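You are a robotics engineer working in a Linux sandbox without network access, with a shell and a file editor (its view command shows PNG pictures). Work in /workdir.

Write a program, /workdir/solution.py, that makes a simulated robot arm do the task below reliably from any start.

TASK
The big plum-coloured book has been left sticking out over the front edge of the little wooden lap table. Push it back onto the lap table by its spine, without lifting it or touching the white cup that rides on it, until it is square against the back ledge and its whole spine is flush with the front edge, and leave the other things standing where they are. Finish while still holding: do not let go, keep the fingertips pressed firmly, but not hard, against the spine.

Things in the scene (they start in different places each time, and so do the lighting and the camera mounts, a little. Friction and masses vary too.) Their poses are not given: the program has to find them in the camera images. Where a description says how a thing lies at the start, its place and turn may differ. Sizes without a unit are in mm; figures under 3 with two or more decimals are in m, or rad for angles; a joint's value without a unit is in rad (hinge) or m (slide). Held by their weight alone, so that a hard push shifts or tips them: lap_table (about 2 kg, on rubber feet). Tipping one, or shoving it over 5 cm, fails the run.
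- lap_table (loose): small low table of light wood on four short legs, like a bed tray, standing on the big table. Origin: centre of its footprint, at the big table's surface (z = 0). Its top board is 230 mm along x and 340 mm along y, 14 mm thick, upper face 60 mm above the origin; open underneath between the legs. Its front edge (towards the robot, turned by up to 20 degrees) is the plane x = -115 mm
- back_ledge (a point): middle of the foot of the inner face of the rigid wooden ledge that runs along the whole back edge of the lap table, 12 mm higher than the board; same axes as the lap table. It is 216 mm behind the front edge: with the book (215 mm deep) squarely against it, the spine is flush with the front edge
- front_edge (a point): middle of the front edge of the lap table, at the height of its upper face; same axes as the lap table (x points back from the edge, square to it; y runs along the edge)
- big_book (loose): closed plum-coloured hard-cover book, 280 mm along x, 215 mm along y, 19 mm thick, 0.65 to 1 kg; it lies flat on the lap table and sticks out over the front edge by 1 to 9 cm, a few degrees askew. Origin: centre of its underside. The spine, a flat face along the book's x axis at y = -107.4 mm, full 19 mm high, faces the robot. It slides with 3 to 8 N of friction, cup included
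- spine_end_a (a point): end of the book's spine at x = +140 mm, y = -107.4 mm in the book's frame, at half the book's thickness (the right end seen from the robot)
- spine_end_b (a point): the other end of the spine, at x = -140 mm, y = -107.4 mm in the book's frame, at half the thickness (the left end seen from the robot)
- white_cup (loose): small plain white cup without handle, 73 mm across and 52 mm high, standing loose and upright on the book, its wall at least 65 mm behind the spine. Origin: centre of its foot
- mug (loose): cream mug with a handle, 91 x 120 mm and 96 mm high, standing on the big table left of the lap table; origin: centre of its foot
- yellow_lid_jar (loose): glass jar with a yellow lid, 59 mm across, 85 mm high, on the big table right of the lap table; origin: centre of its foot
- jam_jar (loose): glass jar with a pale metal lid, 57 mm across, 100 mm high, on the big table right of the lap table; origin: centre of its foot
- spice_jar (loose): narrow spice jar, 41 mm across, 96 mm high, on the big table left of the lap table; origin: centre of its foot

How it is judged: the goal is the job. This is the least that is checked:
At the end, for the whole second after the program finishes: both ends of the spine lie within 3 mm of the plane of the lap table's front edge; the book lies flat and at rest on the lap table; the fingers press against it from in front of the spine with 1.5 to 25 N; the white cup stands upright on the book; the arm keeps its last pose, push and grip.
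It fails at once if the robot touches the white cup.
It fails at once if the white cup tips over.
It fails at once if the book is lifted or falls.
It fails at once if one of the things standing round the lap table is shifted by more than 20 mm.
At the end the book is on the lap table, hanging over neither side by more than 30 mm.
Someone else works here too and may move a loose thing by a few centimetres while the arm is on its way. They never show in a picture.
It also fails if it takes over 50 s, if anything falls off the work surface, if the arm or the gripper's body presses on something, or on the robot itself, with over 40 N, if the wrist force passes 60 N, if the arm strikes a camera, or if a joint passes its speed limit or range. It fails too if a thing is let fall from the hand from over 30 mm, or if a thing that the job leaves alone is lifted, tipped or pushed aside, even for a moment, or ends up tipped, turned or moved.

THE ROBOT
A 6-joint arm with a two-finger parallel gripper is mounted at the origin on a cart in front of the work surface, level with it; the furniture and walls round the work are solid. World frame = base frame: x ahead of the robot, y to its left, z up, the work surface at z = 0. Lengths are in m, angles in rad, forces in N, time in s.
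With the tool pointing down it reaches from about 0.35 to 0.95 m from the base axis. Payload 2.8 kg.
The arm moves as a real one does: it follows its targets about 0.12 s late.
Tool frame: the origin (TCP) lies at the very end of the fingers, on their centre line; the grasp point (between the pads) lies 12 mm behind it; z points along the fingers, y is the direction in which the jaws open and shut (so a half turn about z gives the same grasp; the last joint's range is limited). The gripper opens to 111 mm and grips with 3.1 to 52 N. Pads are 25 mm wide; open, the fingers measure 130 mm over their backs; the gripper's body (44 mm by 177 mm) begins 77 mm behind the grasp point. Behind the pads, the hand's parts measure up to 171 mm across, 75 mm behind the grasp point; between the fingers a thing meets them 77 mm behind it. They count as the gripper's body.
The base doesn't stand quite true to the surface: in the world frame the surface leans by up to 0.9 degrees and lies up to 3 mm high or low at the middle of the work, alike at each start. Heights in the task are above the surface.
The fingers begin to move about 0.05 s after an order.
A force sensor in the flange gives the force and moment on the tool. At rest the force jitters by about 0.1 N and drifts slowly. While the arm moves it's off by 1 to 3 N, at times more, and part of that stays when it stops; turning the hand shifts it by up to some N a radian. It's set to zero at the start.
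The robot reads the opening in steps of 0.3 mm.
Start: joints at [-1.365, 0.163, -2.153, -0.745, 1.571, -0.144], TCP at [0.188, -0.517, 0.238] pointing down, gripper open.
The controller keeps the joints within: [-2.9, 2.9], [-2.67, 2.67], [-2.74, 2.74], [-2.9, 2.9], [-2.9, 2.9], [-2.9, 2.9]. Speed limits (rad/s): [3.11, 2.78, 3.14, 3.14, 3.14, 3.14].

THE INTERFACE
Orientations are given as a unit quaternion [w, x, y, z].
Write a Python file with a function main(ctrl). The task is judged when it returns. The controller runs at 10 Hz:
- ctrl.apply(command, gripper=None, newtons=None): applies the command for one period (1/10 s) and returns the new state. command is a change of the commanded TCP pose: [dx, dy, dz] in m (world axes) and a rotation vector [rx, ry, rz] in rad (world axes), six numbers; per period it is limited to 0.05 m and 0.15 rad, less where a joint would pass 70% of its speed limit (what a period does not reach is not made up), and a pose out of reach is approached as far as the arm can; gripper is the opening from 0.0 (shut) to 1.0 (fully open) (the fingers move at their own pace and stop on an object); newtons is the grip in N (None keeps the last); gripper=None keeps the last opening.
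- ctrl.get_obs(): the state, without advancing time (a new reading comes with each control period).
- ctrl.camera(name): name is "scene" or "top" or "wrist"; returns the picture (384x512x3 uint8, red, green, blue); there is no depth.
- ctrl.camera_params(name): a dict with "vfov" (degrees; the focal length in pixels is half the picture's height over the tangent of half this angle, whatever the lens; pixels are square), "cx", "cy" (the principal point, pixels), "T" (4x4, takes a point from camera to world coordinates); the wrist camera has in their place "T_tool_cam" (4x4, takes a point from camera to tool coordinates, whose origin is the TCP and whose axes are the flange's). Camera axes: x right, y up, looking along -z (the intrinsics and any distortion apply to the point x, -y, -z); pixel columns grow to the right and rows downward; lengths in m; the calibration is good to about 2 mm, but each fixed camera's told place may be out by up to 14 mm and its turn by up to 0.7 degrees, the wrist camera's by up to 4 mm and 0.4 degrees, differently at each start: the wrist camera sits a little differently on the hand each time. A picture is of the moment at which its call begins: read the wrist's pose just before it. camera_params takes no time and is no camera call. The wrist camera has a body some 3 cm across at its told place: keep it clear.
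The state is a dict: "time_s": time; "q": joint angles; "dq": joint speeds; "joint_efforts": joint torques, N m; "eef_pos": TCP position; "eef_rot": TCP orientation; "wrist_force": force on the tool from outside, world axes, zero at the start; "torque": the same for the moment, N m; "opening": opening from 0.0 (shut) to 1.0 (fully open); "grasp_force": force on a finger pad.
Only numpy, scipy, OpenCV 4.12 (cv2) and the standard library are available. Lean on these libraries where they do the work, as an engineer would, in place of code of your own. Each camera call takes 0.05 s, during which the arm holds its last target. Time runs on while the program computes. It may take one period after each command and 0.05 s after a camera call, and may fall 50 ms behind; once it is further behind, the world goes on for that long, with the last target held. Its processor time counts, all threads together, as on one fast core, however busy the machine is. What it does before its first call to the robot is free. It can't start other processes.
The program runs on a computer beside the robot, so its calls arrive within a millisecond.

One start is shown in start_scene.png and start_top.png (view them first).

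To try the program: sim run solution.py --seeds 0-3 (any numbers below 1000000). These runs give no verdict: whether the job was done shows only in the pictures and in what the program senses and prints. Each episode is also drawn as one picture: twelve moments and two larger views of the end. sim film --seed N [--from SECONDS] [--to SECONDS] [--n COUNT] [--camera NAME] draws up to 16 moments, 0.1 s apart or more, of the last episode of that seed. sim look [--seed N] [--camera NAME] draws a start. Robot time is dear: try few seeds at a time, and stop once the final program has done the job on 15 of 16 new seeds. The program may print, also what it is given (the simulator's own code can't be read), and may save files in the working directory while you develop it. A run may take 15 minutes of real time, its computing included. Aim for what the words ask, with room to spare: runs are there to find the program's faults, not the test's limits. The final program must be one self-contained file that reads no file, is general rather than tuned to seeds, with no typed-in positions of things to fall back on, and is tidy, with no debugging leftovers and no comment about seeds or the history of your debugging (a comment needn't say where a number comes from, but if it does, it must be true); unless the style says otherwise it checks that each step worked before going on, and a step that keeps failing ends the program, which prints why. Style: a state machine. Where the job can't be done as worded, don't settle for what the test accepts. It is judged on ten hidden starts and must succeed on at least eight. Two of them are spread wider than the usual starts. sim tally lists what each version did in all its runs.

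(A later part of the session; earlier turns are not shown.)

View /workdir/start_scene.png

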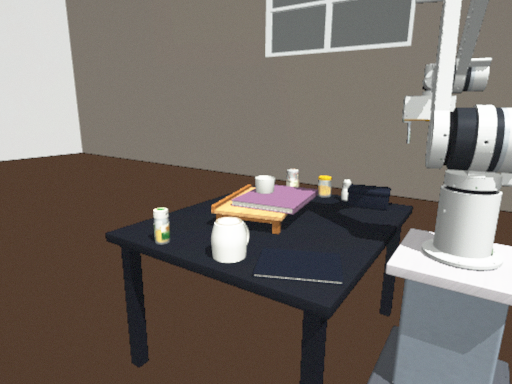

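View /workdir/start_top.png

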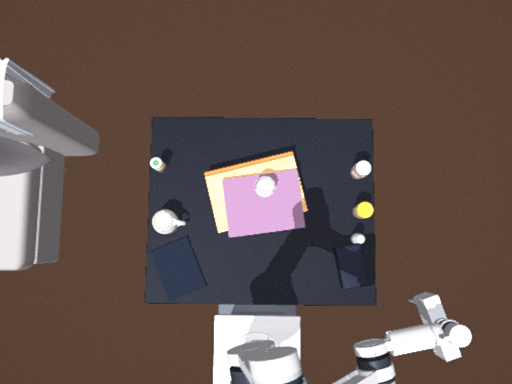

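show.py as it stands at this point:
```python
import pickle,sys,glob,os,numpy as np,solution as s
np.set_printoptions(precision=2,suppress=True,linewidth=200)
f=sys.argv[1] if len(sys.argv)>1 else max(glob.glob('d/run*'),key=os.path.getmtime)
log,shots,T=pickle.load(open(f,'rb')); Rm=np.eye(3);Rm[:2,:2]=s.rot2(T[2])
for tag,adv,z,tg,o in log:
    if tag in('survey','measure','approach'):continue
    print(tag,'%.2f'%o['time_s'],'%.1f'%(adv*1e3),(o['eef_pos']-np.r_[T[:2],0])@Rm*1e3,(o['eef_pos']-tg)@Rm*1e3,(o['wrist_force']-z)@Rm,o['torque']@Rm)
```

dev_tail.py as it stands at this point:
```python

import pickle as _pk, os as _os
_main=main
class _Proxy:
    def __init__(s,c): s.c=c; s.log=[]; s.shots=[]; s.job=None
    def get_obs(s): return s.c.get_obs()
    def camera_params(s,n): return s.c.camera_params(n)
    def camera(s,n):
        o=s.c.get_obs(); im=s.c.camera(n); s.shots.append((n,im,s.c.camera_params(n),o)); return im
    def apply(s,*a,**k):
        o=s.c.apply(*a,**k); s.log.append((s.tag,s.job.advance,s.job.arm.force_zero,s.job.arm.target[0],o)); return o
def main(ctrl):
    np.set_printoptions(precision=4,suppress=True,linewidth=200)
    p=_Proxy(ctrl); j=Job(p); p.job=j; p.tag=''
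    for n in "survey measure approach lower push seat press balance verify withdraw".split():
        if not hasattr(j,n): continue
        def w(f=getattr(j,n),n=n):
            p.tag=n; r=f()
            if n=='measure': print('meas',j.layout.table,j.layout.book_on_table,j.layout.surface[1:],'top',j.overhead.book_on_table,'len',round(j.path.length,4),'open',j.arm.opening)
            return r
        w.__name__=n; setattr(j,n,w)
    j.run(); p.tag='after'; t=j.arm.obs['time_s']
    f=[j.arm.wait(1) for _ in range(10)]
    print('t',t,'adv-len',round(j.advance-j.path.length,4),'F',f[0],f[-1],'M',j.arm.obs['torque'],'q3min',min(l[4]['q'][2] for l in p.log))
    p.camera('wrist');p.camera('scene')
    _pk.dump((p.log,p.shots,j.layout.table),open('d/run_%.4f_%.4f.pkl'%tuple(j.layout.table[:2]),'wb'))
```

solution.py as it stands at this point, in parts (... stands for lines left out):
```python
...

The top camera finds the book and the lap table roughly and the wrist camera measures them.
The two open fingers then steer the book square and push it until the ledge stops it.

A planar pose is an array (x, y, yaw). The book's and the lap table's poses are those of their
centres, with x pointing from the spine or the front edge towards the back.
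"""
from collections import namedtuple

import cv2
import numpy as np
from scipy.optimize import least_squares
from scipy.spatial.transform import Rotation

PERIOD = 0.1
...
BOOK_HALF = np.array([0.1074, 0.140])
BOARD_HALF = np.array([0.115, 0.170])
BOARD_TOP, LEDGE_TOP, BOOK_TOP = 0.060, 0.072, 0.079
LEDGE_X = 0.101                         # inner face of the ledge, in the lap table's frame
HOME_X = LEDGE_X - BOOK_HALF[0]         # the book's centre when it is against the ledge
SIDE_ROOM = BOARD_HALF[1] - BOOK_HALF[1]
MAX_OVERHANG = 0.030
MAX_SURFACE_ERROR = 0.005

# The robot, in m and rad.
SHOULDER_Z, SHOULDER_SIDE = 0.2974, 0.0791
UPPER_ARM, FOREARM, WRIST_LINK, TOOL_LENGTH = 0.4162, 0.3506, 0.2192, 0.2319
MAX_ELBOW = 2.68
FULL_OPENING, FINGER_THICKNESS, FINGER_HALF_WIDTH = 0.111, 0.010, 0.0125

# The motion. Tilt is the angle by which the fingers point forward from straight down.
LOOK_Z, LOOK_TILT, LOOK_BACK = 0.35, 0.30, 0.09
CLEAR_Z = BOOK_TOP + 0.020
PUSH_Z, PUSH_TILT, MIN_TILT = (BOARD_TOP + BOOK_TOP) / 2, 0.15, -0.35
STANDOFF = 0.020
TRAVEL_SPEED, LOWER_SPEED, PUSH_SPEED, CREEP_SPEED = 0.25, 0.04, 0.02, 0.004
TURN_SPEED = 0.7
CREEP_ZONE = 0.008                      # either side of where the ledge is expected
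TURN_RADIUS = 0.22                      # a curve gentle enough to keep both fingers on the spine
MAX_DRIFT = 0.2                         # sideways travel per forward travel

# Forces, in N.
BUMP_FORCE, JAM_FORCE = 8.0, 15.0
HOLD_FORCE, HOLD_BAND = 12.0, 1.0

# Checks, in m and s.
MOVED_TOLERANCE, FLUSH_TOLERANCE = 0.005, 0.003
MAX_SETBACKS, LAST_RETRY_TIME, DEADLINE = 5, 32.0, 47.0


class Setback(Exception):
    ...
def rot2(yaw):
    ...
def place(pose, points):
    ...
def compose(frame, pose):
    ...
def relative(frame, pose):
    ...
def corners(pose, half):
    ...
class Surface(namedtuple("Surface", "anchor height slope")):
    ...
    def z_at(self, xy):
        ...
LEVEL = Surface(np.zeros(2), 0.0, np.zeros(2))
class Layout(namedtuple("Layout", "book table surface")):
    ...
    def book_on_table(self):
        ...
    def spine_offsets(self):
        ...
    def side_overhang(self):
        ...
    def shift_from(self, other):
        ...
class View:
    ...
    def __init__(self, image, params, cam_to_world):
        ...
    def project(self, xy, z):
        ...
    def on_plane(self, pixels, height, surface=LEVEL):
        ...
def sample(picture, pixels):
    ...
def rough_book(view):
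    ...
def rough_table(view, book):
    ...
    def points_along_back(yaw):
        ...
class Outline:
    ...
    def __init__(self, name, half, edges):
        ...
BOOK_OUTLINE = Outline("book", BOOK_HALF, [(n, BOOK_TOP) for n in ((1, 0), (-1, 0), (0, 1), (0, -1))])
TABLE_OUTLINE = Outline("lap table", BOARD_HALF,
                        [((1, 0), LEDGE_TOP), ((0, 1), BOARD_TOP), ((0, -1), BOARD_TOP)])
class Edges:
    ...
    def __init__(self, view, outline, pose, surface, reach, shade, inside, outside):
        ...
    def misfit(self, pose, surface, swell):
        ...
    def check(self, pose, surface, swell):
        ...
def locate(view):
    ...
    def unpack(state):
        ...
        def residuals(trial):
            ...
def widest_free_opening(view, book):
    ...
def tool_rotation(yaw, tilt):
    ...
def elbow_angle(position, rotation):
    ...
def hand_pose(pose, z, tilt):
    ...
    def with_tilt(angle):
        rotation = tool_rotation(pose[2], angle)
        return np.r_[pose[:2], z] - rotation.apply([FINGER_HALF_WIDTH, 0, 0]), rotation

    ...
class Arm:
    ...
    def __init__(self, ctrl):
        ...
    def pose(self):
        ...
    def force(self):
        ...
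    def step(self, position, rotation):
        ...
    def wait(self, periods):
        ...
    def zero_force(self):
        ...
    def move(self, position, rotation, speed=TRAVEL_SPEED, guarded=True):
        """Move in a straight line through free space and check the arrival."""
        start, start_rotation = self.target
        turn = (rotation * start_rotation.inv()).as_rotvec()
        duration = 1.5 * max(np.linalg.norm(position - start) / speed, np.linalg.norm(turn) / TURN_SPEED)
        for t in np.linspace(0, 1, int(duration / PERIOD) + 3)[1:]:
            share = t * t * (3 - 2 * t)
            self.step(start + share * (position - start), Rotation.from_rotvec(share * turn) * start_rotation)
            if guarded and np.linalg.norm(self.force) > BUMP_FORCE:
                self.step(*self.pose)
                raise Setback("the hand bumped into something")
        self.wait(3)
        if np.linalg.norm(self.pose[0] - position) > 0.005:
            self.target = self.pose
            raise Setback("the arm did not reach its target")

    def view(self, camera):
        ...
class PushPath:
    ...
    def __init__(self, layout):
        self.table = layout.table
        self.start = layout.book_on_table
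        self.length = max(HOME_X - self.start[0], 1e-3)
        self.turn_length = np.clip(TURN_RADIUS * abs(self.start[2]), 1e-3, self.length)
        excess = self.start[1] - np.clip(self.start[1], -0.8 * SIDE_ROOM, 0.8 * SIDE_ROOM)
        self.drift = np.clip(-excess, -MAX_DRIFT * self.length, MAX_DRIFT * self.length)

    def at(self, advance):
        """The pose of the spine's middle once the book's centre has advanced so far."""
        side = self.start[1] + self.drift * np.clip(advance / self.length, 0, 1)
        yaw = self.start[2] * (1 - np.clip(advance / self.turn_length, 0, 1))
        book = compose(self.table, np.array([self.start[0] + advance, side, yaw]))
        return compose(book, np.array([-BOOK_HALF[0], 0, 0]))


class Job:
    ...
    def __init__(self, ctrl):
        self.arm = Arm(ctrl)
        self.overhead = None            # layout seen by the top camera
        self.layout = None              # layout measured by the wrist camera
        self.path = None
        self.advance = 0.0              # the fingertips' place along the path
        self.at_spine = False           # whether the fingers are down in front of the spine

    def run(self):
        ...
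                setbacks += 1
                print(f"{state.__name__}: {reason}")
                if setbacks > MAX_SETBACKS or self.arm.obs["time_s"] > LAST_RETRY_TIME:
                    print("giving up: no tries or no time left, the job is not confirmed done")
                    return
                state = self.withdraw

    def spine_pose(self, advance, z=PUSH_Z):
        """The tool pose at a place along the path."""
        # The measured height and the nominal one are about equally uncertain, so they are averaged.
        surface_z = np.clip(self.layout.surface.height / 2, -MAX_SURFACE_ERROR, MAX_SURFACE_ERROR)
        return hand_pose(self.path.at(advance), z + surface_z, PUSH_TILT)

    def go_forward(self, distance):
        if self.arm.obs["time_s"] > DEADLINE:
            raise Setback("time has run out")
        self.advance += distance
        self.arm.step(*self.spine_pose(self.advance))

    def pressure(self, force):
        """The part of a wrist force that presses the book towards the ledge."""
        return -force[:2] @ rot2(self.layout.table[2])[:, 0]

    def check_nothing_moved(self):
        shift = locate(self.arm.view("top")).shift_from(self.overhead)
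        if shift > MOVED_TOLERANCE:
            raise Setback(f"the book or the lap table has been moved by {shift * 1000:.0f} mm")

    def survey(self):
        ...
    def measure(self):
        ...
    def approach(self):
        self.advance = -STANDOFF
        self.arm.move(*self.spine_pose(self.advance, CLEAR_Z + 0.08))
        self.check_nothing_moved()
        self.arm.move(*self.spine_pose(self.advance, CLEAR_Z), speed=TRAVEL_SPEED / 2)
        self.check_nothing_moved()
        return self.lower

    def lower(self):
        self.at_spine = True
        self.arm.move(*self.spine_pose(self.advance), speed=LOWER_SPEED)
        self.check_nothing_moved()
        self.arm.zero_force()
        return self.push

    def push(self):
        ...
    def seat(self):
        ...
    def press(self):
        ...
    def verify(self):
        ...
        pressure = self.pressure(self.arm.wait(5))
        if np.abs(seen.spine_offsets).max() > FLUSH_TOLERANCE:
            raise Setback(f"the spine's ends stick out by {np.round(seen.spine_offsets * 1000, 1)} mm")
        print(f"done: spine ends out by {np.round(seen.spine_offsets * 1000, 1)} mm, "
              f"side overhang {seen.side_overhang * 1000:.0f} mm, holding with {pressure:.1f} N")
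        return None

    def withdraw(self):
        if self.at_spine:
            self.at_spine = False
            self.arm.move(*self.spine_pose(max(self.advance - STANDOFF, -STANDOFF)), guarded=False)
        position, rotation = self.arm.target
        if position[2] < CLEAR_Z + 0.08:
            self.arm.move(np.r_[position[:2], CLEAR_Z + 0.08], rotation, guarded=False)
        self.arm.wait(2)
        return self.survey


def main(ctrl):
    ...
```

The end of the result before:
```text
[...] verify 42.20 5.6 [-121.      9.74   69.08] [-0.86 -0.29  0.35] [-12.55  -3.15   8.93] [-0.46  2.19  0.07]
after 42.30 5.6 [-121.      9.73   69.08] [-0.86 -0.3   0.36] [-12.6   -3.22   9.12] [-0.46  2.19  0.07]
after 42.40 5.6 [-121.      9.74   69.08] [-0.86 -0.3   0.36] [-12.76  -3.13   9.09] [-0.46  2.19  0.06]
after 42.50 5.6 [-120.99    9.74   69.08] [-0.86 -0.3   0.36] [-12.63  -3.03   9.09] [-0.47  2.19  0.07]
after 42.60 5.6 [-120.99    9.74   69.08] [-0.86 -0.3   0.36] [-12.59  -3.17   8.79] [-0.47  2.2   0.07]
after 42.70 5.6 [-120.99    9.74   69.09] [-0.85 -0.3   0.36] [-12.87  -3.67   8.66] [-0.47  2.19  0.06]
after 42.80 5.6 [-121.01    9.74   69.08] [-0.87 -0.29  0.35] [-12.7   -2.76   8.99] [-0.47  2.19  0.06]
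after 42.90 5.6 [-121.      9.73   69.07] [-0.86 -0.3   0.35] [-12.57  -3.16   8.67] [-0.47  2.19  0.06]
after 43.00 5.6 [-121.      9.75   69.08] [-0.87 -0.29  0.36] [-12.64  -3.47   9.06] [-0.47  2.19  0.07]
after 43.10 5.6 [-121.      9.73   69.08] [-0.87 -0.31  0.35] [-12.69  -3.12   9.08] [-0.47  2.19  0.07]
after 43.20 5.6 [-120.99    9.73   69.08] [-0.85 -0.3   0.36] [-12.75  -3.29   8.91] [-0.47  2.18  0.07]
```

```bash
cd /workdir; python3 - <<'E'
s=open('solution.py').read()
def rep(a,b):
    global s
    assert a in s,a
    s=s.replace(a,b)
rep("MAX_ELBOW = 2.68","MAX_ELBOW = 2.69")
rep("""STANDOFF = 0.020
TRAVEL_SPEED, LOWER_SPEED, PUSH_SPEED, CREEP_SPEED = 0.25, 0.04, 0.02, 0.004
""","""STANDOFF = 0.016
TRAVEL_SPEED, LOWER_SPEED = 0.25, 0.04
TOUCH_SPEED, PUSH_SPEED, CREEP_SPEED = 0.008, 0.015, 0.003
""")
rep("CREEP_ZONE = 0.008                      # either side of where the ledge is expected",
    "CREEP_ZONE = 0.006                      # either side of where the ledge is expected")
rep("""BUMP_FORCE, JAM_FORCE = 8.0, 15.0
HOLD_FORCE, HOLD_BAND = 12.0, 1.0
""","""TOUCH_FORCE, BUMP_FORCE, JAM_FORCE = 1.8, 8.0, 16.0
SEAT_FORCE, HOLD_FORCE, HOLD_BAND = 10.5, 12.0, 1.0
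DOWN_FORCE = 1.0                        # slight downward drag on the spine, so that it is never lifted
FORCE_GAIN = 4e-5                       # m of correction per N of error
MAX_RISE = 0.003                        # m that the fingers may follow the spine up or down
""")
rep("""        """+'"""'+"""Move in a straight line through free space and check the arrival.""","""        """+'"""'+"""Move through free space, swinging round the base, and check the arrival.""")
rep("""        for t in np.linspace(0, 1, int(duration / PERIOD) + 3)[1:]:
            share = t * t * (3 - 2 * t)
            self.step(start + share * (position - start), Rotation.from_rotvec(share * turn) * start_rotation)
""","""        first, last = (np.array([np.hypot(x, y), np.arctan2(y, x), z]) for x, y, z in (start, position))
        for t in np.linspace(0, 1, int(duration / PERIOD) + 3)[1:]:
            share = t * t * (3 - 2 * t)
            radius, azimuth, z = first + share * (last - first)
            self.step(np.array([radius * np.cos(azimuth), radius * np.sin(azimuth), z]),
                      Rotation.from_rotvec(share * turn) * start_rotation)
""")
rep("""        return np.r_[pose[:2], z] - rotation.apply([FINGER_HALF_WIDTH, 0, 0]), rotation
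""","""        # Fingers that lean back meet the spine's upper edge, a little way up from their tips.
        lead = FINGER_HALF_WIDTH + max(-angle, 0) * (BOOK_TOP - PUSH_Z)
        return np.r_[pose[:2], z] - rotation.apply([lead, 0, 0]), rotation
""")
rep("""        self.length = max(HOME_X""","""        self.slack = 0.0                # how much further on the spine was felt than seen
        self.length = max(HOME_X""")
rep("np.array([-BOOK_HALF[0], 0, 0]))\n\n\nclass Job","np.array([self.slack - BOOK_HALF[0], 0, 0]))\n\n\nclass Job")
rep("""        self.at_spine = False           #""","""        self.rise = 0.0                 # how far they have followed the spine upwards
        self.at_spine = False           #""")
rep("z + surface_z, PUSH_TILT","z + surface_z + self.rise, PUSH_TILT")
rep("""    def go_forward(self, distance):
        if self.arm.obs["time_s"] > DEADLINE:
            raise Setback("time has run out")
        self.advance += distance
""",'''    def go_forward(self, distance, in_contact=True):
        """One period along the path, giving way vertically so that friction neither lifts nor tips the book."""
        if self.arm.obs["time_s"] > DEADLINE:
            raise Setback("time has run out")
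        if in_contact:
            self.rise = np.clip(self.rise + FORCE_GAIN * (self.arm.force[2] - DOWN_FORCE), -MAX_RISE, MAX_RISE)
        self.advance += distance
''')
rep("""    def check_nothing_moved""",'''    def lag(self):
        """How far the fingertips are behind their target."""
        return (self.arm.target[0] - self.arm.pose[0])[:2] @ rot2(self.layout.table[2])[:, 0]

    def check_nothing_moved''')
rep("        self.advance = -STANDOFF\n","        self.advance, self.rise = -STANDOFF, 0.0\n")
a=s.index("        return self.push\n"); b=s.index("    def withdraw")
s=s[:a]+'''        return self.touch

    def touch(self):
        """Close in on the spine, square to it, and let the path begin where it is felt."""
        while self.pressure(self.arm.force) < TOUCH_FORCE:
            if self.path.slack > STANDOFF:
                raise Setback("the spine was not felt where it was seen")
            self.path.slack += TOUCH_SPEED * PERIOD
            self.go_forward(0.0, in_contact=False)
        self.advance = self.lag() + TOUCH_SPEED * PERIOD / 2
        self.path.slack -= self.advance
        return self.push

    def push(self):
        while self.advance < self.path.length - CREEP_ZONE:
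            self.go_forward(PUSH_SPEED * PERIOD)
            if self.pressure(self.arm.force) > JAM_FORCE:
                raise Setback("the book stuck before it reached the ledge")
        return self.seat

    def seat(self):
        """Creep on until the ledge stops the book, and settle there at the holding force."""
        recent = deque(maxlen=5)
        while len(recent) < recent.maxlen or np.abs(HOLD_FORCE - np.array(recent)).max() > HOLD_BAND:
            if self.advance > self.path.length + CREEP_ZONE:
                raise Setback("the ledge was not felt where it was seen")
            recent.append(self.pressure(self.arm.force))
            self.go_forward(min(FORCE_GAIN * (HOLD_FORCE - recent[-1]), CREEP_SPEED * PERIOD))
        return self.verify

    def verify(self):
        """Check the way the book has gone, what the top camera sees of it, and the pressure."""
        short = self.path.length - (self.advance - self.lag())
        seen = locate(self.arm.view("top"))
        pressure = self.pressure(self.arm.wait(5))
        summary = (f"{short * 1000:.1f} mm short of the measured way, spine ends seen sticking out by "
                   f"{np.round(seen.spine_offsets * 1000, 1)} mm, side overhang "
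                   f"{seen.side_overhang * 1000:.0f} mm, pressing with {pressure:.1f} N")
        if max(short, seen.spine_offsets.max(), np.ptp(seen.spine_offsets)) > FLUSH_TOLERANCE:
            raise Setback(f"the book is not flush: {summary}")
        if abs(pressure - HOLD_FORCE) > 3 * HOLD_BAND:
            return self.seat
        if seen.side_overhang > MAX_OVERHANG:
            print(f"failed: the book is against the ledge but too far over the side: {summary}")
        else:
            print(f"done: {summary}")
        return None

'''+s[b:]
rep("from collections import namedtuple","from collections import deque, namedtuple")
rep("SEAT_FORCE, HOLD_FORCE, HOLD_BAND = 10.5, 12.0, 1.0","HOLD_FORCE, HOLD_BAND = 12.0, 1.0")
rep("self.slack = 0.0                # how much further on the spine was felt than seen","self.slack = -STANDOFF          # how far the fingers are ahead of the spine as it was seen")
rep("self.advance, self.rise = -STANDOFF, 0.0","self.advance = self.rise = 0.0")
rep("""    def spine_pose(self, advance, z=PUSH_Z):
        \"\"\"The tool pose at a place along the path.""","""    def spine_pose(self, z=PUSH_Z):
        \"\"\"The tool pose at the present place along the path.""")
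rep("self.path.at(advance), z","self.path.at(self.advance), z")
rep("self.spine_pose(self.advance, ","self.spine_pose(")
rep("self.spine_pose(self.advance)","self.spine_pose()")
rep("""            self.arm.move(*self.spine_pose(max(self.advance - STANDOFF, -STANDOFF)), guarded=False)
""","""            self.path.slack = -STANDOFF
            self.arm.move(*self.spine_pose(), guarded=False)
""")
open('solution.py','w').write(s)
d=open('dev_tail.py').read().replace("lower push","lower touch push").replace("'adv-len'","'slack',round(j.path.slack,4),'rise',round(j.rise,4),'Fzrange',np.round([f([(l[4]['wrist_force']-l[2])[2] for l in p.log if l[0] in('touch','push','seat')]) for f in(min,max)],1),'adv-len'")
open('dev_tail.py','w').write(d)
E
cat solution.py dev_tail.py > dev.py; sim run dev.py --seeds 28-29; python3 show.py | grep -v -e lower -e after
```

```text
seed 28: ran (22.7 s)
  peaks (forces smoothed over 0.04 s; joint_speed as a share of its limit): {'wrist_N': 14.26, 'joint_speed': 0.21}
  printed:
    meas [ 0.643  -0.0217 -0.318 ] [-0.0753 -0.0065  0.108 ] (np.float64(0.0030051779912495203), array([ 0.0087, -0.0086])) top [-0.0757 -0.0067  0.1069] len 0.0689 open 1.0
    done: -1.3 mm short of the measured way, spine ends seen sticking out by [-2.9 -3. ] mm, side overhang -24 mm, pressing with 12.1 N
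    t 20.3 slack -0.003 rise 0.003 Fzrange [-3.3  9.7] adv-len 0.0038 F [-11.0528   5.2268   4.5968] [-11.1175   4.9158   4.63  ] M [ 0.8208  2.1786 -0.0829] q3min -2.692566704454788
seed 29: ran (21.7 s)
  peaks (forces smoothed over 0.04 s; joint_speed as a share of its limit): {'wrist_N': 11.97, 'joint_speed': 0.2}
  printed:
    meas [ 0.6125 -0.0297 -0.1481] [-0.072  -0.0188 -0.0286] (np.float64(0.004971938124226555), array([ 0.0021, -0.005 ])) top [-0.0718 -0.0188 -0.0303] len 0.0656 open 1.0
    done: -0.6 mm short of the measured way, spine ends seen sticking out by [-3.1 -1.8] mm, side overhang -13 mm, pressing with 11.6 N
    t 19.3 slack 0.0031 rise 0.0017 Fzrange [-3.4  7. ] adv-len 0.0018 F [-11.1491   3.1089   1.4845] [-10.9791   2.6469   1.2815] M [ 0.7018  2.2433 -0.1107] q3min -2.6977671575042548
seed 28 drawn, picture: /workdir/pics/film_6_28.png
seed 29 drawn, picture: /workdir/pics/film_6_29.png
2 run
touch 9.35 0.0 [-210.76  -21.93   69.79] [-0.53 -0.74  0.57] [ 0.22 -0.3   0.01] [-0.03  0.08  0.  ]
touch 9.45 0.0 [-209.24  -21.84   70.68] [ 0.19 -0.74  1.53] [ 0.19 -0.42  0.6 ] [-0.04  0.07  0.01]
touch 9.55 0.0 [-208.6   -21.71   69.71] [ 0.03 -0.7   0.57] [-0.08 -0.11 -0.36] [-0.04  0.09  0.01]
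touch 9.65 0.0 [-207.62  -21.54   69.71] [ 0.21 -0.61  0.57] [-0.04  0.46 -0.5 ] [-0.04  0.08  0.01]
touch 9.75 0.0 [-206.43  -21.29   70.06] [ 0.61 -0.45  0.92] [-0.26 -0.4  -0.26] [-0.04  0.07 -0.01]
touch 9.85 0.0 [-205.49  -21.1    70.06] [ 0.76 -0.34  0.93] [-0.6  -0.23  0.44] [-0.04  0.06  0.  ]
touch 9.95 0.0 [-205.61  -21.12   68.73] [-0.16 -0.45 -0.41] [-0.5  -0.52 -0.15] [-0.04  0.08 -0.  ]
touch 10.05 0.0 [-205.24  -21.05   68.15] [-0.58 -0.47 -0.98] [-0.41 -0.11 -0.4 ] [-0.04  0.08 -0.  ]
touch 10.15 0.0 [-204.21  -20.85   68.75] [-0.35 -0.35 -0.39] [-0.28 -0.28  0.6 ] [-0.04  0.06 -0.  ]
touch 10.25 0.0 [-203.11  -20.62   69.46] [-0.05 -0.21  0.32] [ 0.08 -0.33 -0.23] [-0.03  0.09  0.01]
touch 10.35 0.0 [-202.22  -20.47   69.74] [ 0.05 -0.14  0.6 ] [-0.03 -0.34  0.  ] [-0.03  0.08  0.  ]
touch 10.45 0.0 [-201.47  -20.3    69.76] [ 0.01 -0.06  0.62] [-0.29 -0.03 -0.22] [-0.04  0.08  0.  ]
touch 10.55 0.0 [-200.72  -20.15   69.72] [-0.05  0.    0.59] [-0.21 -0.27 -0.35] [-0.03  0.08  0.  ]
touch 10.65 0.0 [-199.95  -20.     69.73] [-0.07  0.07  0.6 ] [-0.4  -0.44 -0.3 ] [-0.03  0.07 -0.  ]
touch 10.75 0.0 [-199.18  -19.85   69.74] [-0.1   0.14  0.61] [-0.1  -0.45 -0.27] [-0.03  0.08  0.  ]
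touch 10.85 0.0 [-198.42  -19.69   69.75] [-0.13  0.2   0.62] [-0.41 -0.64 -0.15] [-0.02  0.08 -0.  ]
touch 10.95 0.0 [-197.65  -19.54   69.76] [-0.15  0.26  0.62] [-0.33 -0.24 -0.2 ] [-0.04  0.07  0.  ]
touch 11.05 0.0 [-196.89  -19.51   69.72] [-0.19  0.21  0.59] [-2.02  0.36  0.47] [ 0.08  0.4  -0.04]
push 11.15 2.9 [-196.27  -19.7    69.55] [-0.37 -0.07  0.42] [-5.86 -0.31  3.98] [0.01 1.   0.08]
push 11.25 4.4 [-194.74  -19.37   69.48] [-0.18 -1.18  0.36] [-4.9   0.82  2.22] [0.29 0.87 0.31]
push 11.35 5.9 [-192.77  -19.35   69.62] [ 0.36 -2.    0.39] [-3.81  1.08  0.79] [0.25 0.82 0.29]
push 11.45 7.4 [-190.88  -19.48   69.78] [ 0.83 -2.96  0.5 ] [-3.42  0.49  0.65] [0.08 0.74 0.24]
push 11.55 8.9 [-189.46  -18.47   69.85] [ 0.82 -2.78  0.58] [-3.72 -0.43  0.61] [-0.11  0.66  0.17]
push 11.65 10.4 [-188.25  -16.85   69.85] [ 0.58 -2.    0.59] [-2.79 -0.7   0.29] [-0.17  0.59  0.13]
push 11.75 11.9 [-187.08  -15.29   69.84] [ 0.31 -1.28  0.6 ] [-2.73 -0.76 -0.25] [-0.13  0.63  0.15]
push 11.85 13.4 [-185.82  -13.95   69.83] [ 0.11 -0.77  0.61] [-3.49 -0.39  0.29] [-0.05  0.69  0.18]
push 11.95 14.9 [-184.46  -12.84   69.78] [ 0.02 -0.5   0.62] [-4.09 -0.17  0.35] [0.03 0.74 0.21]
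push 12.05 16.4 [-183.04  -11.91   69.77] [-0.03 -0.4   0.63] [-4.12 -0.09  1.1 ] [0.07 0.79 0.2 ]
push 12.15 17.9 [-181.55  -11.05   69.78] [-0.01 -0.38  0.66] [-4.5  -0.29  1.55] [0.08 0.8  0.2 ]
push 12.25 19.4 [-180.05  -10.24   69.78] [ 0.01 -0.41  0.66] [-5.02 -0.76  1.83] [0.09 0.8  0.2 ]
push 12.35 20.9 [-178.56   -9.42   69.79] [ 0.02 -0.42  0.65] [-4.23 -0.32  1.98] [0.09 0.8  0.2 ]
push 12.45 22.4 [-177.08   -8.61   69.81] [ 0.03 -0.45  0.64] [-3.77 -0.26  1.47] [0.11 0.8  0.2 ]
push 12.55 23.9 [-175.59   -7.79   69.84] [ 0.02 -0.46  0.63] [-3.99 -0.5   1.5 ] [0.12 0.8  0.19]
push 12.65 25.4 [-174.11   -7.06   69.87] [ 0.   -0.51  0.64] [-4.08 -0.17  0.84] [0.11 0.83 0.15]
push 12.75 26.9 [-172.7    -6.75   69.87] [-0.09 -0.2   0.62] [-4.05 -0.63  1.66] [0.08 0.87 0.05]
push 12.85 28.4 [-171.33   -6.51   69.85] [-0.21  0.04  0.61] [-4.25 -1.23  1.46] [-0.02  0.88 -0.04]
push 12.95 29.9 [-169.95   -6.21   69.84] [-0.34  0.34  0.57] [-4.77 -1.35  1.4 ] [-0.09  0.87 -0.1 ]
push 13.05 31.4 [-168.57   -5.91   69.86] [-0.46  0.64  0.57] [-4.46 -0.91  1.35] [-0.13  0.85 -0.11]
push 13.15 32.9 [-167.17   -5.61   69.88] [-0.56  0.94  0.57] [-4.3  -0.84  1.27] [-0.15  0.82 -0.18]
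push 13.25 34.4 [-165.8    -5.29   69.89] [-0.68  1.26  0.57] [-4.26 -1.28  1.06] [-0.24  0.8  -0.22]
push 13.35 35.9 [-164.35   -5.17   69.89] [-0.74  1.38  0.56] [-4.18 -0.46  0.9 ] [-0.08  0.81 -0.14]
push 13.45 37.4 [-162.58   -5.74   69.93] [-0.47  0.81  0.6 ] [-4.08  1.1   1.12] [0.21 0.81 0.13]
push 13.55 38.9 [-160.81   -6.32   69.97] [-0.2   0.23  0.65] [-3.69  0.66  0.86] [0.26 0.8  0.21]
push 13.65 40.4 [-159.17   -6.72   69.98] [-0.05 -0.17  0.65] [-4.01  1.02  0.82] [0.26 0.82 0.21]
push 13.75 41.9 [-157.6    -7.01   69.97] [ 0.02 -0.46  0.65] [-4.56  0.88  1.21] [0.23 0.84 0.17]
push 13.85 43.4 [-156.04   -7.16   69.99] [ 0.08 -0.61  0.67] [-4.56  0.32  1.66] [0.18 0.85 0.12]
push 13.95 44.9 [-154.56   -7.14   69.97] [ 0.05 -0.59  0.64] [-4.83 -0.    1.85] [0.05 0.88 0.04]
push 14.05 46.4 [-153.06   -7.14   69.98] [ 0.05 -0.6   0.63] [-4.62 -0.08  2.04] [-0.    0.87  0.01]
push 14.15 47.9 [-151.55   -7.1    70.02] [ 0.06 -0.56  0.63] [-4.35  0.59  1.57] [-0.04  0.88 -0.  ]
push 14.25 49.4 [-150.08   -7.07   70.03] [ 0.04 -0.52  0.6 ] [-4.51  0.48  1.01] [-0.04  0.88 -0.02]
push 14.35 50.9 [-148.58   -7.02   70.08] [ 0.04 -0.47  0.63] [-4.14 -0.06  1.6 ] [-0.07  0.87 -0.02]
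push 14.45 52.4 [-147.09   -7.     70.08] [ 0.03 -0.45  0.63] [-4.53 -0.45  1.92] [-0.06  0.87 -0.03]
push 14.55 53.9 [-145.6    -6.97   70.08] [ 0.01 -0.42  0.61] [-4.28 -0.39  1.64] [-0.06  0.88 -0.04]
push 14.65 55.4 [-144.11   -6.95   70.1 ] [-0.   -0.4   0.59] [-5.07 -0.4   1.77] [-0.05  0.86 -0.03]
push 14.75 56.9 [-142.61   -6.92   70.14] [-0.   -0.37  0.61] [-4.97 -0.38  1.28] [-0.05  0.86 -0.03]
push 14.85 58.4 [-141.11   -6.93   70.16] [ 0.   -0.38  0.59] [-5.01 -0.44  0.73] [-0.04  0.86 -0.03]
push 14.95 59.9 [-139.62   -6.91   70.16] [-0.01 -0.36  0.58] [-4.82 -0.14  1.16] [-0.06  0.87 -0.01]
push 15.05 61.4 [-138.1    -6.92   70.2 ] [ 0.02 -0.37  0.63] [-3.9  -0.29  1.41] [-0.06  0.87 -0.  ]
push 15.15 62.9 [-136.6    -6.91   70.2 ] [ 0.01 -0.36  0.62] [-4.62  0.01  2.1 ] [-0.06  0.88 -0.01]
seat 15.25 63.2 [-135.19   -6.93   70.23] [-0.08 -0.38  0.63] [-4.34  0.1   1.2 ] [-0.04  0.83 -0.01]
seat 15.35 63.5 [-134.63   -6.93   70.25] [ 0.19 -0.38  0.61] [-4.62  0.47  1.31] [-0.04  0.85  0.  ]
seat 15.45 63.8 [-134.37   -6.94   70.25] [ 0.15 -0.39  0.6 ] [-4.21 -0.06  1.68] [-0.05  0.87 -0.  ]
seat 15.55 64.1 [-134.09   -6.93   70.25] [ 0.14 -0.38  0.59] [-4.87  0.09  1.77] [-0.06  0.85 -0.01]
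seat 15.65 64.4 [-133.78   -6.93   70.27] [ 0.14 -0.38  0.59] [-4.44 -0.38  1.89] [-0.04  0.85 -0.  ]
seat 15.75 64.7 [-133.49   -6.94   70.29] [ 0.15 -0.39  0.58] [-4.35 -0.38  1.09] [-0.03  0.85 -0.01]
seat 15.85 65.0 [-133.21   -6.95   70.3 ] [ 0.13 -0.4   0.55] [-3.83 -0.15  0.48] [-0.03  0.84 -0.  ]
seat 15.95 65.3 [-132.89   -6.94   70.33] [ 0.15 -0.39  0.58] [-3.8  -0.09 -0.2 ] [-0.01  0.84 -0.01]
seat 16.05 65.6 [-132.58   -6.95   70.34] [ 0.16 -0.4   0.61] [-3.61 -0.3   0.21] [-0.03  0.83 -0.01]
seat 16.15 65.9 [-132.25   -6.96   70.37] [ 0.19 -0.41  0.68] [-4.3  -0.3  -0.13] [-0.03  0.82 -0.  ]
seat 16.25 66.2 [-131.92   -6.95   70.39] [ 0.22 -0.4   0.74] [-3.83  0.13 -0.36] [-0.03  0.81 -0.  ]
seat 16.35 66.5 [-131.6    -6.95   70.41] [ 0.24 -0.4   0.8 ] [-3.02 -0.37 -1.01] [-0.03  0.8  -0.  ]
seat 16.45 66.8 [-131.26   -6.96   70.44] [ 0.27 -0.41  0.88] [-3.42  0.55 -1.16] [-0.05  0.79  0.01]
seat 16.55 67.1 [-130.91   -6.95   70.49] [ 0.32 -0.4   1.02] [-2.94 -0.02 -1.94] [-0.03  0.77  0.01]
seat 16.65 67.4 [-130.56   -6.87   70.55] [ 0.38 -0.32  1.17] [-2.97 -0.58 -2.13] [-0.14  0.74 -0.03]
seat 16.75 67.7 [-130.18   -6.86   70.64] [ 0.46 -0.31  1.37] [-2.43 -0.81 -3.01] [-0.05  0.74 -0.02]
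seat 16.85 68.0 [-129.76   -6.81   70.79] [ 0.58 -0.26  1.65] [-2.31 -0.3  -2.84] [-0.05  0.73 -0.01]
seat 16.95 68.3 [-129.31   -6.77   70.95] [ 0.73 -0.22  1.96] [-2.54 -0.8  -3.26] [-0.03  0.72 -0.05]
seat 17.05 68.6 [-128.87   -6.75   71.1 ] [ 0.87 -0.2   2.27] [-2.19 -0.48 -2.86] [-0.03  0.73 -0.03]
seat 17.15 68.9 [-128.44   -6.71   71.25] [ 0.99 -0.16  2.59] [-2.74 -0.28 -3.07] [-0.05  0.73 -0.01]
seat 17.25 69.2 [-128.18   -6.69   70.92] [ 0.96 -0.14  2.41] [-4.89 -0.27  3.02] [-0.07  0.97 -0.02]
seat 17.35 69.4 [-128.04   -6.68   70.34] [ 0.8  -0.13  2.  ] [-8.52 -0.87  8.26] [-0.17  1.37 -0.07]
seat 17.45 69.6 [-127.96   -6.65   70.24] [ 0.6  -0.11  1.82] [-10.11  -0.81   8.18] [-0.25  1.7  -0.11]
seat 17.55 69.7 [-127.94   -6.66   70.24] [ 0.48 -0.11  1.52] [-10.65  -1.35   8.93] [-0.27  1.79 -0.11]
seat 17.65 69.7 [-127.97   -6.65   69.98] [ 0.36 -0.1   0.97] [-9.28 -1.13  9.72] [-0.16  1.55 -0.08]
seat 17.75 69.8 [-128.05   -6.66   69.71] [ 0.23 -0.11  0.39] [-7.67 -0.44  7.6 ] [-0.06  1.24 -0.06]
seat 17.85 70.0 [-128.12   -6.69   69.41] [ 0.06 -0.14 -0.25] [-5.89  0.06  6.32] [-0.04  0.97 -0.04]
seat 17.95 70.2 [-128.16   -6.69   69.15] [-0.16 -0.14 -0.78] [-5.36 -0.48  5.71] [-0.05  0.89 -0.04]
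seat 18.05 70.5 [-128.14   -6.69   68.94] [-0.38 -0.14 -1.21] [-5.49 -0.14  5.98] [-0.08  0.95 -0.05]
seat 18.15 70.8 [-128.09   -6.69   68.75] [-0.6  -0.14 -1.58] [-6.22 -0.13  7.28] [-0.11  1.11 -0.05]
seat 18.25 71.0 [-128.06   -6.68   68.56] [-0.83 -0.13 -1.97] [-6.73 -0.12  7.06] [-0.17  1.18 -0.11]
seat 18.35 71.2 [-128.07   -6.68   68.32] [-1.07 -0.13 -2.46] [-6.82 -0.02  7.75] [-0.15  1.21 -0.11]
seat 18.45 71.4 [-128.08   -6.67   68.1 ] [-1.29 -0.12 -2.93] [-6.78 -0.35  7.05] [-0.14  1.21 -0.11]
seat 18.55 71.6 [-128.08   -6.69   68.21] [-1.49 -0.14 -3.09] [-6.35  0.23  4.49] [-0.11  1.26 -0.1 ]
seat 18.65 71.8 [-128.1    -6.69   68.29] [-1.72 -0.14 -3.25] [-6.25  0.17  2.74] [-0.1   1.33 -0.11]
seat 18.75 72.1 [-128.05   -6.67   68.3 ] [-1.9  -0.12 -3.37] [-7.64 -0.1   3.28] [-0.14  1.5  -0.12]
seat 18.85 72.3 [-128.     -6.66   68.31] [-2.08 -0.11 -3.44] [-8.46 -0.33  3.58] [-0.18  1.72 -0.15]
seat 18.95 72.4 [-127.99   -6.65   68.28] [-2.24 -0.1  -3.56] [-9.81 -0.82  4.32] [-0.22  1.86 -0.15]
seat 19.05 72.5 [-127.95   -6.66   68.3 ] [-2.35 -0.11 -3.64] [-10.27  -1.07   3.82] [-0.25  1.96 -0.22]
seat 19.15 72.5 [-127.92   -6.73   68.33] [-2.4  -0.18 -3.75] [-10.96   1.29   3.88] [ 0.09  2.15 -0.09]
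seat 19.25 72.6 [-127.92   -6.75   68.34] [-2.47 -0.2  -3.8 ] [-11.35   1.44   3.9 ] [ 0.13  2.2  -0.08]
seat 19.35 72.6 [-127.91   -6.75   68.33] [-2.5 -0.2 -3.8] [-11.66   1.41   4.09] [ 0.11  2.25 -0.08]
seat 19.45 72.6 [-127.89   -6.75   68.33] [-2.51 -0.2  -3.8 ] [-11.82   1.39   4.04] [ 0.11  2.27 -0.07]
seat 19.55 72.6 [-127.9    -6.74   68.32] [-2.54 -0.19 -3.82] [-11.75   1.27   4.45] [ 0.1   2.3  -0.08]
seat 19.65 72.6 [-127.89   -6.75   68.32] [-2.53 -0.2  -3.82] [-12.14   1.47   4.58] [ 0.1   2.31 -0.09]
seat 19.75 72.6 [-127.89   -6.75   68.32] [-2.54 -0.2  -3.81] [-11.99   1.32   4.5 ] [ 0.1   2.31 -0.09]
verify 19.90 72.6 [-127.9    -6.74   68.31] [-2.55 -0.19 -3.82] [-12.06   1.18   4.54] [ 0.1   2.32 -0.09]
verify 20.00 72.6 [-127.9    -6.75   68.31] [-2.55 -0.21 -3.82] [-12.     1.08   4.82] [ 0.1   2.32 -0.09]
verify 20.10 72.6 [-127.88   -6.74   68.32] [-2.53 -0.19 -3.81] [-11.96   1.5    4.47] [ 0.1   2.32 -0.09]
verify 20.20 72.6 [-127.89   -6.75   68.31] [-2.54 -0.2  -3.82] [-12.18   1.31   4.32] [ 0.1   2.32 -0.08]
verify 20.30 72.6 [-127.89   -6.76   68.33] [-2.54 -0.21 -3.8 ] [-12.09   1.13   4.52] [ 0.1   2.32 -0.08]
```

View /workdir/pics/film_6_29.png

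```bash
cd /workdir; sim run dev.py --seeds 11-15 | grep -v drawn
```

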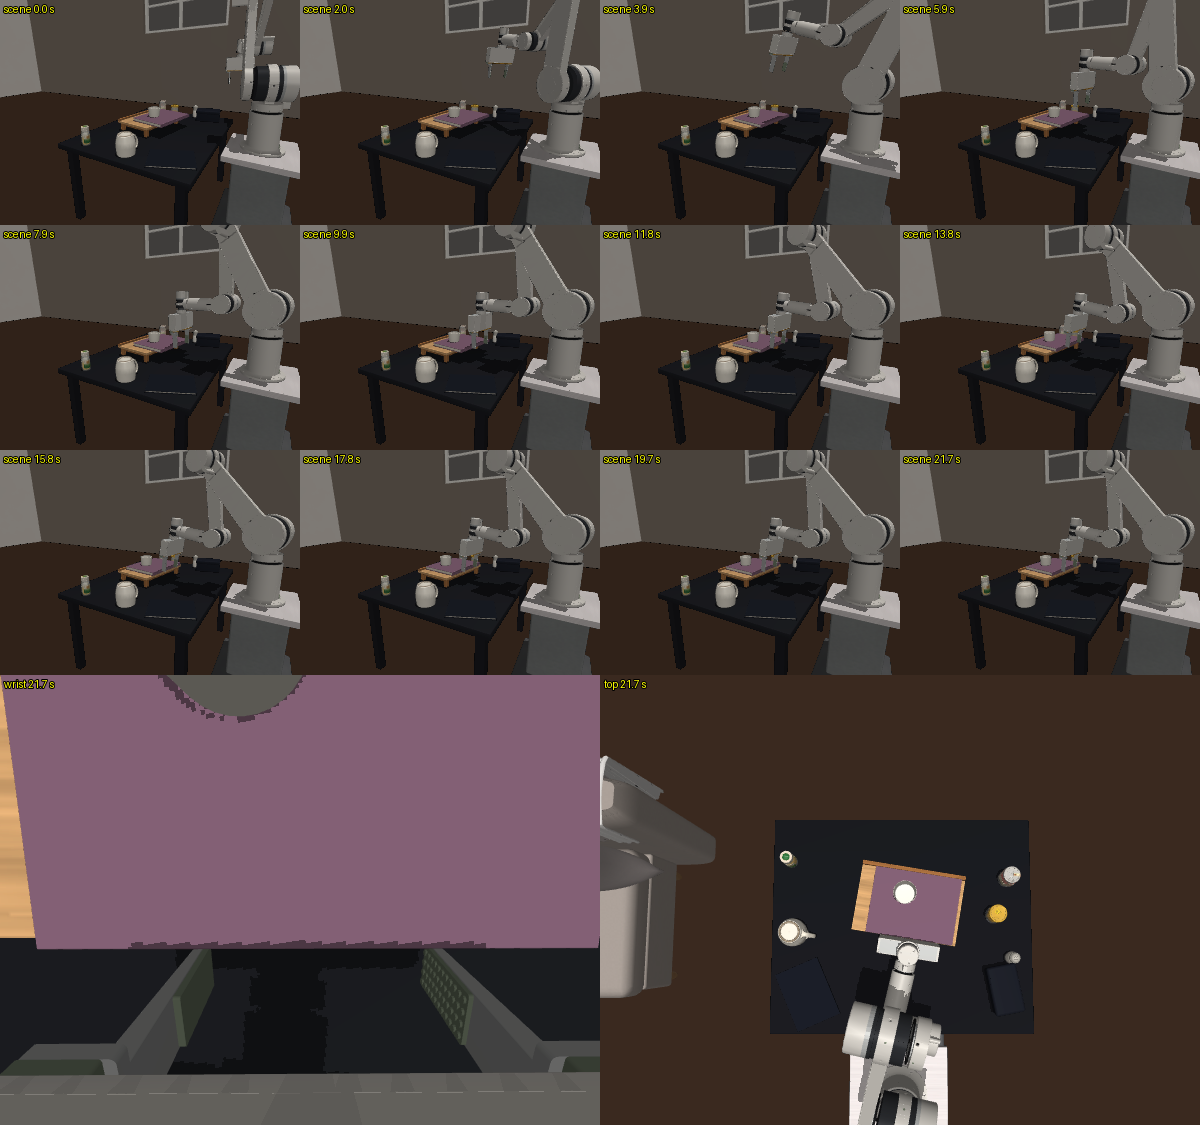

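```text
seed 11: ran (23.2 s)
  peaks (forces smoothed over 0.04 s; joint_speed as a share of its limit): {'wrist_N': 12.1, 'joint_speed': 0.23}
  printed:
    meas [ 0.6152 -0.0531 -0.321 ] [-0.0711  0.0173 -0.0899] (np.float64(0.0012803175107360823), array([-0.0001, -0.0114])) top [-0.0714  0.0167 -0.0885] len 0.0647 open 1.0
    done: -1.3 mm short of the measured way, spine ends seen sticking out by [-2.6 -3. ] mm, side overhang -13 mm, pressing with 11.7 N
    t 20.8 slack 0.0043 rise 0.0022 Fzrange [-0.4  5.1] adv-len 0.003 F [-11.6353   3.1508   1.1888] [-11.169    3.088    1.2746] M [ 0.6192  2.3688 -0.0286] q3min -2.691221682391445
seed 12: ran (23.1 s)
  peaks (forces smoothed over 0.04 s; joint_speed as a share of its limit): {'wrist_N': 13.69, 'joint_speed': 0.2}
  printed:
    meas [0.6288 0.0883 0.2143] [-0.0505  0.0113 -0.0877] (np.float64(0.005311467209165155), array([ 0.0022, -0.0043])) top [-0.051   0.0113 -0.087 ] len 0.0441 open 1.0
    done: -1.1 mm short of the measured way, spine ends seen sticking out by [-2.3 -2.7] mm, side overhang -18 mm, pressing with 12.0 N
    t 20.7 slack 0.0007 rise -0.001 Fzrange [-3.9  6.4] adv-len 0.0025 F [-11.9674  -1.9244  -3.9748] [-11.857   -1.6485  -3.9742] M [-0.3598  2.6     0.0456] q3min -2.6739318436343895
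seed 13: ran (20.6 s)
  peaks (forces smoothed over 0.04 s; joint_speed as a share of its limit): {'wrist_N': 12.92, 'joint_speed': 0.18}
  printed:
    meas [ 0.6403  0.0487 -0.1849] [-0.0549  0.0093  0.0111] (np.float64(0.005043699563223987), array([ 0.0056, -0.009 ])) top [-0.0553  0.0091  0.0114] len 0.0485 open 1.0
    done: -1.3 mm short of the measured way, spine ends seen sticking out by [-2.8 -3. ] mm, side overhang -20 mm, pressing with 12.0 N
    t 18.2 slack 0.0003 rise -0.0004 Fzrange [-2.2  3.7] adv-len 0.0016 F [-11.8461   0.7068   3.6251] [-12.0048   0.68     3.5504] M [ 0.1331  2.3613 -0.0244] q3min -2.6218472958056385
seed 14: ran (21.0 s)
  peaks (forces smoothed over 0.04 s; joint_speed as a share of its limit): {'wrist_N': 11.42, 'joint_speed': 0.21}
  printed:
    meas [0.5948 0.0554 0.2621] [-0.051   0.0021  0.0512] (np.float64(0.003019301155401534), array([ 0.0054, -0.0048])) top [-0.0511  0.0026  0.0501] len 0.0446 open 1.0
    done: -1.0 mm short of the measured way, spine ends seen sticking out by [-2.5 -3.2] mm, side overhang -29 mm, pressing with 11.5 N
    t 18.6 slack 0.0024 rise 0.0007 Fzrange [-1.9  4.7] adv-len 0.0027 F [-11.161   -3.4019   1.0957] [-11.1185  -3.3038   0.9392] M [-0.5666  2.2151 -0.0465] q3min -2.6982891895246084
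seed 15: ran (21.3 s)
  peaks (forces smoothed over 0.04 s; joint_speed as a share of its limit): {'wrist_N': 12.23, 'joint_speed': 0.19}
  printed:
    meas [ 0.6283  0.0493 -0.309 ] [-0.054  -0.0139 -0.0374] (np.float64(0.004463155365898743), array([ 0.0005, -0.0041])) top [-0.0546 -0.0138 -0.0366] len 0.0476 open 1.0
    done: -1.2 mm short of the measured way, spine ends seen sticking out by [-2.4 -2.3] mm, side overhang -17 mm, pressing with 12.3 N
    t 18.9 slack 0.0028 rise 0.0002 Fzrange [-3.3  6.6] adv-len 0.0019 F [-12.2223   2.1085   0.5914] [-12.2912   2.4095   1.1682] M [ 0.4537  2.3744 -0.1521] q3min -2.6359775480647185
5 run
```

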